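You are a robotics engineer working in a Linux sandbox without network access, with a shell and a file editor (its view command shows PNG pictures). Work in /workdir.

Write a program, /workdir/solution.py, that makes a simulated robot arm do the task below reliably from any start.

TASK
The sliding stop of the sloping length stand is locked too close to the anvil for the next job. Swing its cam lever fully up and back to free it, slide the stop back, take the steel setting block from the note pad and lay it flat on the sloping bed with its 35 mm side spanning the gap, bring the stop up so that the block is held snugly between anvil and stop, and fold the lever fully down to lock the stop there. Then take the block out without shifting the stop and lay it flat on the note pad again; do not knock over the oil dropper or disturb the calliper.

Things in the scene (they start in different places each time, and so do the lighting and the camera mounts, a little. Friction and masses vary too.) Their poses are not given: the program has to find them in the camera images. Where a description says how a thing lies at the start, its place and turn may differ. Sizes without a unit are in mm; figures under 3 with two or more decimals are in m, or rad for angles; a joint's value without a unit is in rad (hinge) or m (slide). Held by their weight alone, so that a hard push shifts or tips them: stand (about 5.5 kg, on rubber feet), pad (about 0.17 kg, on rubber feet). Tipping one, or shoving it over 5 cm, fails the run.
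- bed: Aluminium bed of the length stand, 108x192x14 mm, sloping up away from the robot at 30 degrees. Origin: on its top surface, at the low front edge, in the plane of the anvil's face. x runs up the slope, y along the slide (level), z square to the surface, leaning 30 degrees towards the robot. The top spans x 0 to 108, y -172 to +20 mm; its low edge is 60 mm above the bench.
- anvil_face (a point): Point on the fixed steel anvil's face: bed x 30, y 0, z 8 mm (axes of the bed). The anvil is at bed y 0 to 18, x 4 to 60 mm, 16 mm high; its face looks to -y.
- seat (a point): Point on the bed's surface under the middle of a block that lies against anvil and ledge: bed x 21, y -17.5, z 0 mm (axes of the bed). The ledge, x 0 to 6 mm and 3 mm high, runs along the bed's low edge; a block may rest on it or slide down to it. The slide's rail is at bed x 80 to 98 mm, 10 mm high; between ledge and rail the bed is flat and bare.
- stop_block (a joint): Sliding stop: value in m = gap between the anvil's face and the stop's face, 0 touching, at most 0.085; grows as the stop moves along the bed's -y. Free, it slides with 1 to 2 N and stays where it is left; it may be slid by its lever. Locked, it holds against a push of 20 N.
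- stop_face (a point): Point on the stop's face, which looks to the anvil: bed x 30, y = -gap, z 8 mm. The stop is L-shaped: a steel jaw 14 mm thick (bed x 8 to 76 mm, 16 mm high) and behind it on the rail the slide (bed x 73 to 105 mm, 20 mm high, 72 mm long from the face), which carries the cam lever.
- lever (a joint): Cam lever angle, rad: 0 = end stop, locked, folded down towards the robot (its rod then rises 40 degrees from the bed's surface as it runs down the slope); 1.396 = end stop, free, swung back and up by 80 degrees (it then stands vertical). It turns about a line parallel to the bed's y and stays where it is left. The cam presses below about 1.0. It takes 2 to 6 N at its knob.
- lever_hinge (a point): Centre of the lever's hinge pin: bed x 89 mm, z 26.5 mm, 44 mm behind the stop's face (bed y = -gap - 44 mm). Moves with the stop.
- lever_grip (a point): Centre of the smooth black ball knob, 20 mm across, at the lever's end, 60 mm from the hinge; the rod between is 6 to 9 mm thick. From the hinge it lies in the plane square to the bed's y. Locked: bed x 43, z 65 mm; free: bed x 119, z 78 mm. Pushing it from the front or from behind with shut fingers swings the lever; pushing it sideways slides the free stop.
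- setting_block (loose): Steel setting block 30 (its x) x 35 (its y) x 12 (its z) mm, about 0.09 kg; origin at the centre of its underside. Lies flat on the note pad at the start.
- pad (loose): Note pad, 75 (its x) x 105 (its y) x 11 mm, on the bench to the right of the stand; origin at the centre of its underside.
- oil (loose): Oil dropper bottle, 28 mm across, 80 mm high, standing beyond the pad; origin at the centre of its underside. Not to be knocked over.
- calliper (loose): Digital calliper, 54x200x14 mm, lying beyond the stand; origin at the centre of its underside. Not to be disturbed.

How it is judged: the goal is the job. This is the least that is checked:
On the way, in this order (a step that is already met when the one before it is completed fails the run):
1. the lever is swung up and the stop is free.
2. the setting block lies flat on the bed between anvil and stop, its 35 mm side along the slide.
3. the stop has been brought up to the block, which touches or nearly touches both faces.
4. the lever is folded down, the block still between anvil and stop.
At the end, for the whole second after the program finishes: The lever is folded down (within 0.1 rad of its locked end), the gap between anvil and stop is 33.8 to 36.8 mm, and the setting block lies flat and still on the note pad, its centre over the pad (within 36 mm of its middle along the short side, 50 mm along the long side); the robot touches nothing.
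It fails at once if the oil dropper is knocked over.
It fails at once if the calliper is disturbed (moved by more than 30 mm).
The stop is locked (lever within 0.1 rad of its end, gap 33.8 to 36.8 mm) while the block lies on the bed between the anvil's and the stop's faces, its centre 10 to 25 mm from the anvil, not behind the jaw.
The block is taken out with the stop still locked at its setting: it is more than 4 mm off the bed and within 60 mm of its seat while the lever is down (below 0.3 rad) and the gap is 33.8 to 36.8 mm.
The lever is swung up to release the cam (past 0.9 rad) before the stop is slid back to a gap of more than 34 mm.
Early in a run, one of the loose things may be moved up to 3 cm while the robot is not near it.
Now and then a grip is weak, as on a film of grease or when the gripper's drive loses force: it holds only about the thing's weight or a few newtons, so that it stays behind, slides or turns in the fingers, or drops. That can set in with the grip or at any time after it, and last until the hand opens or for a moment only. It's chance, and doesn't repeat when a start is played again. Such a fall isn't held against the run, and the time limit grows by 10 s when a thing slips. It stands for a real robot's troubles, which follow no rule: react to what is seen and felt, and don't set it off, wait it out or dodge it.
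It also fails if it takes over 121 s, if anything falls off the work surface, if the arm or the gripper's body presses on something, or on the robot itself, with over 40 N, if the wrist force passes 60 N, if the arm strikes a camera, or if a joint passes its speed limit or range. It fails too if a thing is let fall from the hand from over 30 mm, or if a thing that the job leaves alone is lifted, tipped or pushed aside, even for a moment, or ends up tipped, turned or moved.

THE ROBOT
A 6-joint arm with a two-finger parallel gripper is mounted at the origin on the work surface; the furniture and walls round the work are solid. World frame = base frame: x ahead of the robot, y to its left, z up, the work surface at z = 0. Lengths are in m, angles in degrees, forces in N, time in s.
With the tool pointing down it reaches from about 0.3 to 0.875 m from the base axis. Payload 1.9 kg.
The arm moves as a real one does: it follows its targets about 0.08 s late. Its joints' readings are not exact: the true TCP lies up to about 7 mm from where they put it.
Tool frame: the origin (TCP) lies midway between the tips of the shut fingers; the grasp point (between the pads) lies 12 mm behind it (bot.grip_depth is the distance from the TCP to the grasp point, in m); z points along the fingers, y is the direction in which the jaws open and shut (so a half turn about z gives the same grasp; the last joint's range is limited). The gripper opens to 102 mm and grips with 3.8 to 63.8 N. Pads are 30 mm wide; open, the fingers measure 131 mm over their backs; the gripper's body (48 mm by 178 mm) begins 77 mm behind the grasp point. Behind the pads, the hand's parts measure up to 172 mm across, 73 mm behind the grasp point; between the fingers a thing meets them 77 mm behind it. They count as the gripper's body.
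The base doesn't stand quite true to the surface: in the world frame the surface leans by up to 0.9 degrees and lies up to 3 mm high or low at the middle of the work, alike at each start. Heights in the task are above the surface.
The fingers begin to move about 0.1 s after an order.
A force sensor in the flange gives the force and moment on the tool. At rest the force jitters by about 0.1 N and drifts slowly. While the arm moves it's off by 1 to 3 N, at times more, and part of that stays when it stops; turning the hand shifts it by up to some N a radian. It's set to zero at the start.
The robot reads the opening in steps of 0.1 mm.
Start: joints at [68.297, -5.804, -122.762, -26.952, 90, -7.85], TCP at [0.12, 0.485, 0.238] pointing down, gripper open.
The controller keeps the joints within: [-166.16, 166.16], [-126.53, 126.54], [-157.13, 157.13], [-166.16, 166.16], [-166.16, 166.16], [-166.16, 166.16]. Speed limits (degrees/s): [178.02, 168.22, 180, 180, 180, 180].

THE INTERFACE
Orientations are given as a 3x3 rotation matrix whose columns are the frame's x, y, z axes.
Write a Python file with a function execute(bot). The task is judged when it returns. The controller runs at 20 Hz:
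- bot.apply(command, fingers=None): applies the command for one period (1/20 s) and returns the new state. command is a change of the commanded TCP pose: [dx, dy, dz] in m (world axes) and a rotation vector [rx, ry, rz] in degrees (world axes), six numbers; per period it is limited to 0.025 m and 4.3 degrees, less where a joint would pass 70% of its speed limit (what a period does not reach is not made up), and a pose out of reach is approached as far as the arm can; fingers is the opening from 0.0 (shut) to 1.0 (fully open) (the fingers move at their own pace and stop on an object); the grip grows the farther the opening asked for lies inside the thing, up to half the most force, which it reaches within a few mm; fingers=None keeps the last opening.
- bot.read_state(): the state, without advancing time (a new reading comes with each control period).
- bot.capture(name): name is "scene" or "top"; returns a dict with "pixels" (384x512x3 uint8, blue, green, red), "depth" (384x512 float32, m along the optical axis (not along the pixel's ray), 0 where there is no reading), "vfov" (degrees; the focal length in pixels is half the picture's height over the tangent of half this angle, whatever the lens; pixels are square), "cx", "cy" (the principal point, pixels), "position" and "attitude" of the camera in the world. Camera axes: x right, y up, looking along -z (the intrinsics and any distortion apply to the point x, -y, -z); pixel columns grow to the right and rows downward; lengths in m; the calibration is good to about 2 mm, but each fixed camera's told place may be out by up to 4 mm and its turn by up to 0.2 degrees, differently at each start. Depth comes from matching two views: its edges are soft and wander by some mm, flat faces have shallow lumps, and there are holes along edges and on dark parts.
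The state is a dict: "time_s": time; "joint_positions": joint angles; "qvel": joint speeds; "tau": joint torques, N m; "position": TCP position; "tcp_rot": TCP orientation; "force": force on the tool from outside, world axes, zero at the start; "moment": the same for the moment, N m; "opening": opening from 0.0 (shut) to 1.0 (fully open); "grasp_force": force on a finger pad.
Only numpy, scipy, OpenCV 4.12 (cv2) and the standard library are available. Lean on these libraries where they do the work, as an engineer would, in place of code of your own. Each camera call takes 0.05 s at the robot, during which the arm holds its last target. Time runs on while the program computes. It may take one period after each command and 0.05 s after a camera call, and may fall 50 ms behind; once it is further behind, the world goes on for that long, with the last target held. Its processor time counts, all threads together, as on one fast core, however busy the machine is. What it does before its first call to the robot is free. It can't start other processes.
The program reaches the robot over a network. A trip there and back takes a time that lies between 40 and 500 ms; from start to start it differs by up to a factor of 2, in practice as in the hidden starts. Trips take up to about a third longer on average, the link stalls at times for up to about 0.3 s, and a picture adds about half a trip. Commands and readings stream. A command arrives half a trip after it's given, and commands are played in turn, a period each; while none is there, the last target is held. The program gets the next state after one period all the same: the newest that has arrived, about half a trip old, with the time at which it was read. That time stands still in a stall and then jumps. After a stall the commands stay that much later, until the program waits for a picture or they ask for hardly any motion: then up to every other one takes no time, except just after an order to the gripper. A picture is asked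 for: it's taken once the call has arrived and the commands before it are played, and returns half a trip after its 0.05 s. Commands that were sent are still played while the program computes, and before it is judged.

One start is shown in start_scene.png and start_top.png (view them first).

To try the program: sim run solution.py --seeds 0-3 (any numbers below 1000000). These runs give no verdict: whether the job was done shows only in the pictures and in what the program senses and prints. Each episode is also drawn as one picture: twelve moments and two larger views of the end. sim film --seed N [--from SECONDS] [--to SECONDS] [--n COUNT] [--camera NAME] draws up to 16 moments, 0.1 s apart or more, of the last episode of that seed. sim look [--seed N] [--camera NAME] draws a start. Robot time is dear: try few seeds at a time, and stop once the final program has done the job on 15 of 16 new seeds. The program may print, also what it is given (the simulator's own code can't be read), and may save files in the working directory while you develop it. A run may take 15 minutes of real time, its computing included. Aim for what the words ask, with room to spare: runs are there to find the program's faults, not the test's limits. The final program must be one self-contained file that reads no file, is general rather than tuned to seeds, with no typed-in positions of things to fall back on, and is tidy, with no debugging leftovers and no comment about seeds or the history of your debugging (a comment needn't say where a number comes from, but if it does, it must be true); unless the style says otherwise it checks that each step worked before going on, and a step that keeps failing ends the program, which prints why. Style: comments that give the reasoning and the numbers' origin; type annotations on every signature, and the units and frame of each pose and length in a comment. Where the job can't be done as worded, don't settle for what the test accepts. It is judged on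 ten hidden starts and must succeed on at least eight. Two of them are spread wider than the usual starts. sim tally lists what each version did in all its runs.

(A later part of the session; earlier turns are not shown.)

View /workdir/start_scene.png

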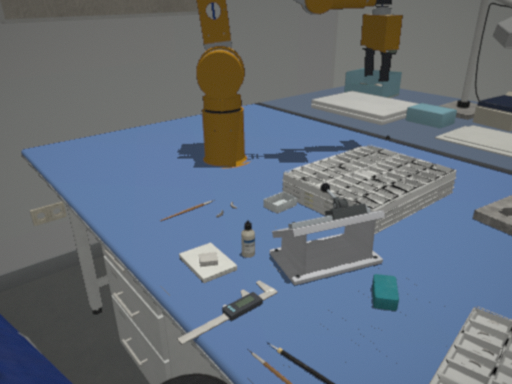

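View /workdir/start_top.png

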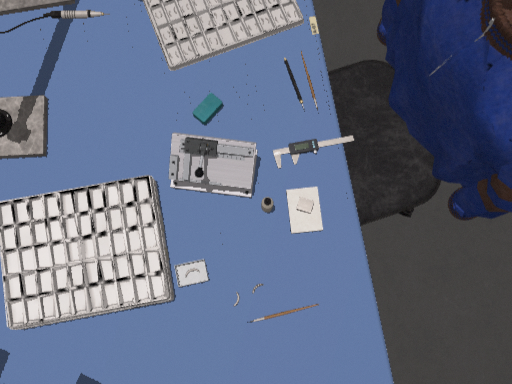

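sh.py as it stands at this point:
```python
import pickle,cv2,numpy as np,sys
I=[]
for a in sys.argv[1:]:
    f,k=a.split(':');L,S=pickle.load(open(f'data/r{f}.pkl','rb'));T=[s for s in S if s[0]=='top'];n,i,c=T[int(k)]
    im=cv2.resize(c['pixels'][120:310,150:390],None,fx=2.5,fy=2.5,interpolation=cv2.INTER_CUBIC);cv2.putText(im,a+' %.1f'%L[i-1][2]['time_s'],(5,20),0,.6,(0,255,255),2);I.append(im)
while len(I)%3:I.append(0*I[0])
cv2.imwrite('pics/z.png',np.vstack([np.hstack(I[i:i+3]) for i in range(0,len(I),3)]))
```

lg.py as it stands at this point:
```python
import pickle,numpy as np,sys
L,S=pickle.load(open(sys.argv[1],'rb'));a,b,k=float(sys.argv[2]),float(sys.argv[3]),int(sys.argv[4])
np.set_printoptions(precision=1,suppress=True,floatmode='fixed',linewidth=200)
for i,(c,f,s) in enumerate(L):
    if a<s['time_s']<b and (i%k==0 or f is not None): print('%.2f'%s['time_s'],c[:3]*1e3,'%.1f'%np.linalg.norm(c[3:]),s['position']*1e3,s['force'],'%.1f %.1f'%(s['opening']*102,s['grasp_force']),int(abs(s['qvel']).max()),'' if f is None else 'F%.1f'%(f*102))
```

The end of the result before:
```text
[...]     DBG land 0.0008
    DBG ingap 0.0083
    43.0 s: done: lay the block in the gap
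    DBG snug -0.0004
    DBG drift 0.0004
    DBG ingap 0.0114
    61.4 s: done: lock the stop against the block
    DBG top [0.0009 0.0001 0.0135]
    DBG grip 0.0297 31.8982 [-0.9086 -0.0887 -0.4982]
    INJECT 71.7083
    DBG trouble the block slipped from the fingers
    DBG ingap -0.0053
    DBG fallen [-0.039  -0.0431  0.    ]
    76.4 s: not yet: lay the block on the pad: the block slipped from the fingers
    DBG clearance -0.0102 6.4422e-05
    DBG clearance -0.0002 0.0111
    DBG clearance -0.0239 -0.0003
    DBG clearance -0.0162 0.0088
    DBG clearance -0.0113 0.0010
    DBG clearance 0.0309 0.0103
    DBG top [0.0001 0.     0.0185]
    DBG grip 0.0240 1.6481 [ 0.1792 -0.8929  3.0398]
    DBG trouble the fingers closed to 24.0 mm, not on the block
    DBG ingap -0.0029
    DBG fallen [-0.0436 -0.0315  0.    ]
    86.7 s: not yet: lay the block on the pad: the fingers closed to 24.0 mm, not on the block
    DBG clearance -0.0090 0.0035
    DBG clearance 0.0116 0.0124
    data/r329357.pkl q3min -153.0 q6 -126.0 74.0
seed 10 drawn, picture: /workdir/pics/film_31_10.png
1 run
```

```bash
cd /workdir; python3 sh.py 313179:5 313179:6 315714:7 329357:7 329357:8; python3 lg.py data/r313179.pkl 46.5 51 5; echo; python3 lg.py data/r329357.pkl 89.2 91 2; echo;python3 lg.py data/r315714.pkl 75 84 8; sim film --seed 10 --from 88.6 --to 90.2 --n 6
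```

View /workdir/pics/z.png

```text
46.56 [-0.0 -0.0 -0.1] 0.0 [ 498.1 -204.4   12.3] [-1.9 -1.8 -0.1] 2.0 0.0 0 
46.76 [-0.0 -0.0 -0.1] 0.0 [ 498.0 -204.3   11.5] [-2.2 -1.9 -0.1] 2.0 0.0 0 
47.04 [-0.0 -0.0 -0.1] 0.0 [ 497.9 -204.3   10.8] [-2.4 -1.9 -0.3] 2.0 0.0 0 
47.31 [-0.0 -0.0 -0.1] 0.0 [ 498.0 -204.3   10.1] [-1.8 -1.7  0.2] 2.0 0.0 0 
47.54 [-0.0 -0.0 -0.1] 0.0 [ 498.0 -204.3    9.5] [-1.9 -2.0 -0.1] 2.0 0.0 0 
47.77 [0.0 0.0 0.8] 0.0 [ 498.3 -204.5    9.2] [-3.0 -1.1  3.7] 2.0 1.9 0 
48.05 [0.0 0.0 0.1] 0.0 [ 499.0 -204.9    9.2] [-3.6 -0.8  8.9] 2.0 4.5 0 
48.11 [0.0 0.0 0.0] 0.0 [ 499.1 -204.9    9.2] [-3.7 -0.7  9.7] 2.0 5.0 0 F45.0
48.26 [0.0 0.0 0.0] 0.0 [ 499.3 -205.0    9.2] [-1.7 -1.5  4.0] 2.0 2.1 1 
48.56 [0.0 0.0 0.0] 0.0 [ 498.3 -204.5    9.4] [-2.1 -2.1  0.6] 12.2 0.3 0 
48.73 [0.0 0.0 0.0] 0.0 [ 498.3 -204.4    9.5] [-2.4 -2.1  0.7] 43.5 0.4 0 
49.05 [-0.0 -0.0 -0.1] 0.0 [ 498.1 -204.4    9.5] [-2.3 -2.4  1.3] 45.0 0.7 0 
49.23 [-0.0 -0.0 -0.1] 0.0 [ 498.1 -204.3    9.5] [-2.2 -2.3  1.2] 45.0 0.8 0 
49.54 [-0.0 -0.0 -0.1] 0.0 [ 498.1 -204.3    9.4] [-2.6 -2.5  4.9] 45.0 2.6 0 
49.59 [0.0 0.0 0.0] 0.0 [ 498.2 -204.4    9.4] [-3.9 -1.4  8.1] 45.0 4.0 1 F24.0
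49.80 [0.0 0.0 0.0] 0.0 [ 498.6 -204.5    9.4] [-4.8 -0.9 13.3] 45.0 6.8 0 
50.06 [0.0 0.0 0.0] 0.0 [ 498.5 -204.4    9.5] [-2.0 -2.3  1.9] 45.0 1.0 2 
50.29 [0.0 0.0 0.0] 0.0 [ 498.1 -204.2    9.4] [-2.5 -1.5  2.1] 24.4 1.2 0 
50.48 [0.0 0.0 0.0] 0.0 [ 498.1 -204.2    9.3] [-2.4 -1.4  2.6] 24.0 1.4 0 F36.0
50.48 [0.0 0.0 0.0] 0.0 [ 498.1 -204.2    9.3] [-2.5 -1.5  2.8] 24.0 1.4 0 
50.78 [0.0 0.0 0.0] 0.0 [ 498.1 -204.3    9.3] [-2.1 -1.0  2.6] 24.0 1.5 0 

89.28 [ -0.1  -0.1 -10.0] 0.0 [442.4 -69.8 159.0] [1.4 1.5 0.1] 2.0 0.0 47 
89.38 [ -0.1  -0.1 -10.0] 0.0 [442.2 -69.6 140.0] [2.0 1.4 0.1] 2.0 0.0 48 
89.47 [-0.1 -0.1 -9.7] 0.0 [442.2 -69.6 120.0] [1.2 0.5 0.3] 2.0 0.0 49 
89.58 [-0.1 -0.1 -8.5] 0.0 [442.2 -69.6  98.3] [1.5 1.8 0.8] 2.0 0.0 50 
89.67 [-0.0 -0.1 -6.3] 0.0 [442.1 -69.6  81.5] [1.2 0.5 0.3] 2.0 0.0 50 
89.74 [-0.0 -0.0 -3.9] 0.0 [442.1 -69.5  66.4] [0.5 0.9 0.8] 2.0 0.0 50 
89.83 [-0.0 -0.0 -2.1] 0.0 [441.8 -69.4  48.1] [ 1.8  1.9 -0.1] 2.0 0.0 47 
89.97 [-0.0 -0.0 -0.9] 0.0 [439.7 -68.9  22.3] [ 1.3  0.9 -0.7] 2.0 0.0 36 
90.08 [-0.0 -0.0 -0.2] 0.0 [439.0 -68.8   9.0] [ 1.3  1.6 -0.6] 2.0 0.0 23 

75.03 [0.0 0.0 0.0] 0.0 [550.2 -53.1  73.9] [3.4 7.5 0.6] 47.9 0.0 4 F24.0
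75.38 [0.0 0.0 0.0] 0.0 [552.0 -53.4  69.6] [4.0 7.4 1.2] 47.9 0.0 0 
75.78 [-0.1  0.0  0.7] 0.0 [552.1 -53.4  69.9] [ 3.8  7.5 -0.3] 29.7 31.9 0 
76.17 [-0.2  0.1  2.0] 0.0 [552.5 -53.5  71.7] [ 3.8  7.3 -0.9] 29.7 31.9 4 
76.58 [0.0 0.0 0.0] 0.0 [550.5 -53.0  87.6] [ 3.9  7.7 -0.8] 29.7 31.9 7 
76.97 [0.0 0.0 0.0] 0.0 [549.5 -52.7  94.1] [ 4.0  7.6 -1.0] 29.7 31.9 0 
77.32 [-0.0  0.0  0.2] 0.2 [549.3 -52.7  93.6] [ 3.9  7.8 -0.6] 29.7 31.9 0 
77.73 [-0.2  0.0  1.5] 1.3 [548.9 -52.4  92.5] [ 4.1  7.8 -1.2] 29.7 31.9 8 
78.16 [-2.2  0.4  0.9] 1.1 [547.2 -52.0 101.1] [ 4.4  7.6 -1.3] 29.6 31.9 64 
78.57 [-4.9  0.9  0.1] 0.9 [542.0 -50.9 113.1] [ 5.0  7.5 -1.5] 29.6 31.9 46 
78.93 [-2.0 -7.0  0.1] 0.1 [510.2 -44.9 114.7] [ 5.3  6.9 -0.9] 29.6 31.9 32 
79.37 [-1.8 -9.8  0.1] 0.0 [479.2 -60.1 115.9] [ 4.9  8.4 -0.7] 29.6 31.9 19 
79.77 [-1.7 -9.8  0.1] 0.0 [ 463.3 -137.8  115.7] [5.3 7.5 0.2] 29.6 31.9 23 
80.17 [ 3.9 -9.1  0.1] 0.0 [ 448.7 -218.0  116.6] [ 4.9  8.6 -1.5] 29.6 31.9 20 
80.57 [ 1.1 -2.6 -7.2] 0.0 [ 459.3 -292.2  117.4] [ 5.4  7.9 -2.2] 29.6 31.9 29 
80.98 [-0.0 -0.1 -5.4] 0.0 [ 484.1 -346.4   93.8] [ 5.9  6.4 -0.9] 29.6 31.9 25 
81.35 [-0.0 -0.0 -0.1] 0.0 [ 483.3 -346.8   30.6] [ 5.9  6.4 -1.6] 29.6 31.9 16 
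81.77 [0.0 0.0 0.0] 0.0 [ 485.0 -348.3   18.2] [ 5.1  7.5 -1.3] 29.6 31.9 0 
82.17 [-0.0 -0.0 -0.1] 0.0 [ 484.9 -348.2   17.6] [ 4.6  7.5 -1.1] 29.6 31.9 0 
82.52 [-0.0 -0.0 -0.1] 0.0 [ 484.8 -348.2   17.0] [ 5.2  7.3 -1.3] 29.6 31.9 0 
82.83 [0.0 0.0 0.0] 0.0 [ 485.1 -348.2   16.4] [0.9 9.4 5.8] 29.6 31.9 0 F41.6
82.97 [0.0 0.0 0.0] 0.0 [ 485.2 -348.3   16.4] [ 0.1 11.1  9.4] 29.6 31.9 0 
83.38 [0.0 0.0 0.0] 0.0 [ 485.4 -348.4   16.3] [5.3 7.5 0.4] 41.3 0.0 0 
83.76 [0.0 0.0 2.0] 0.0 [ 485.2 -348.1   16.0] [5.1 7.9 0.7] 41.6 0.0 0 
picture: /workdir/pics/part_1_10.png
```

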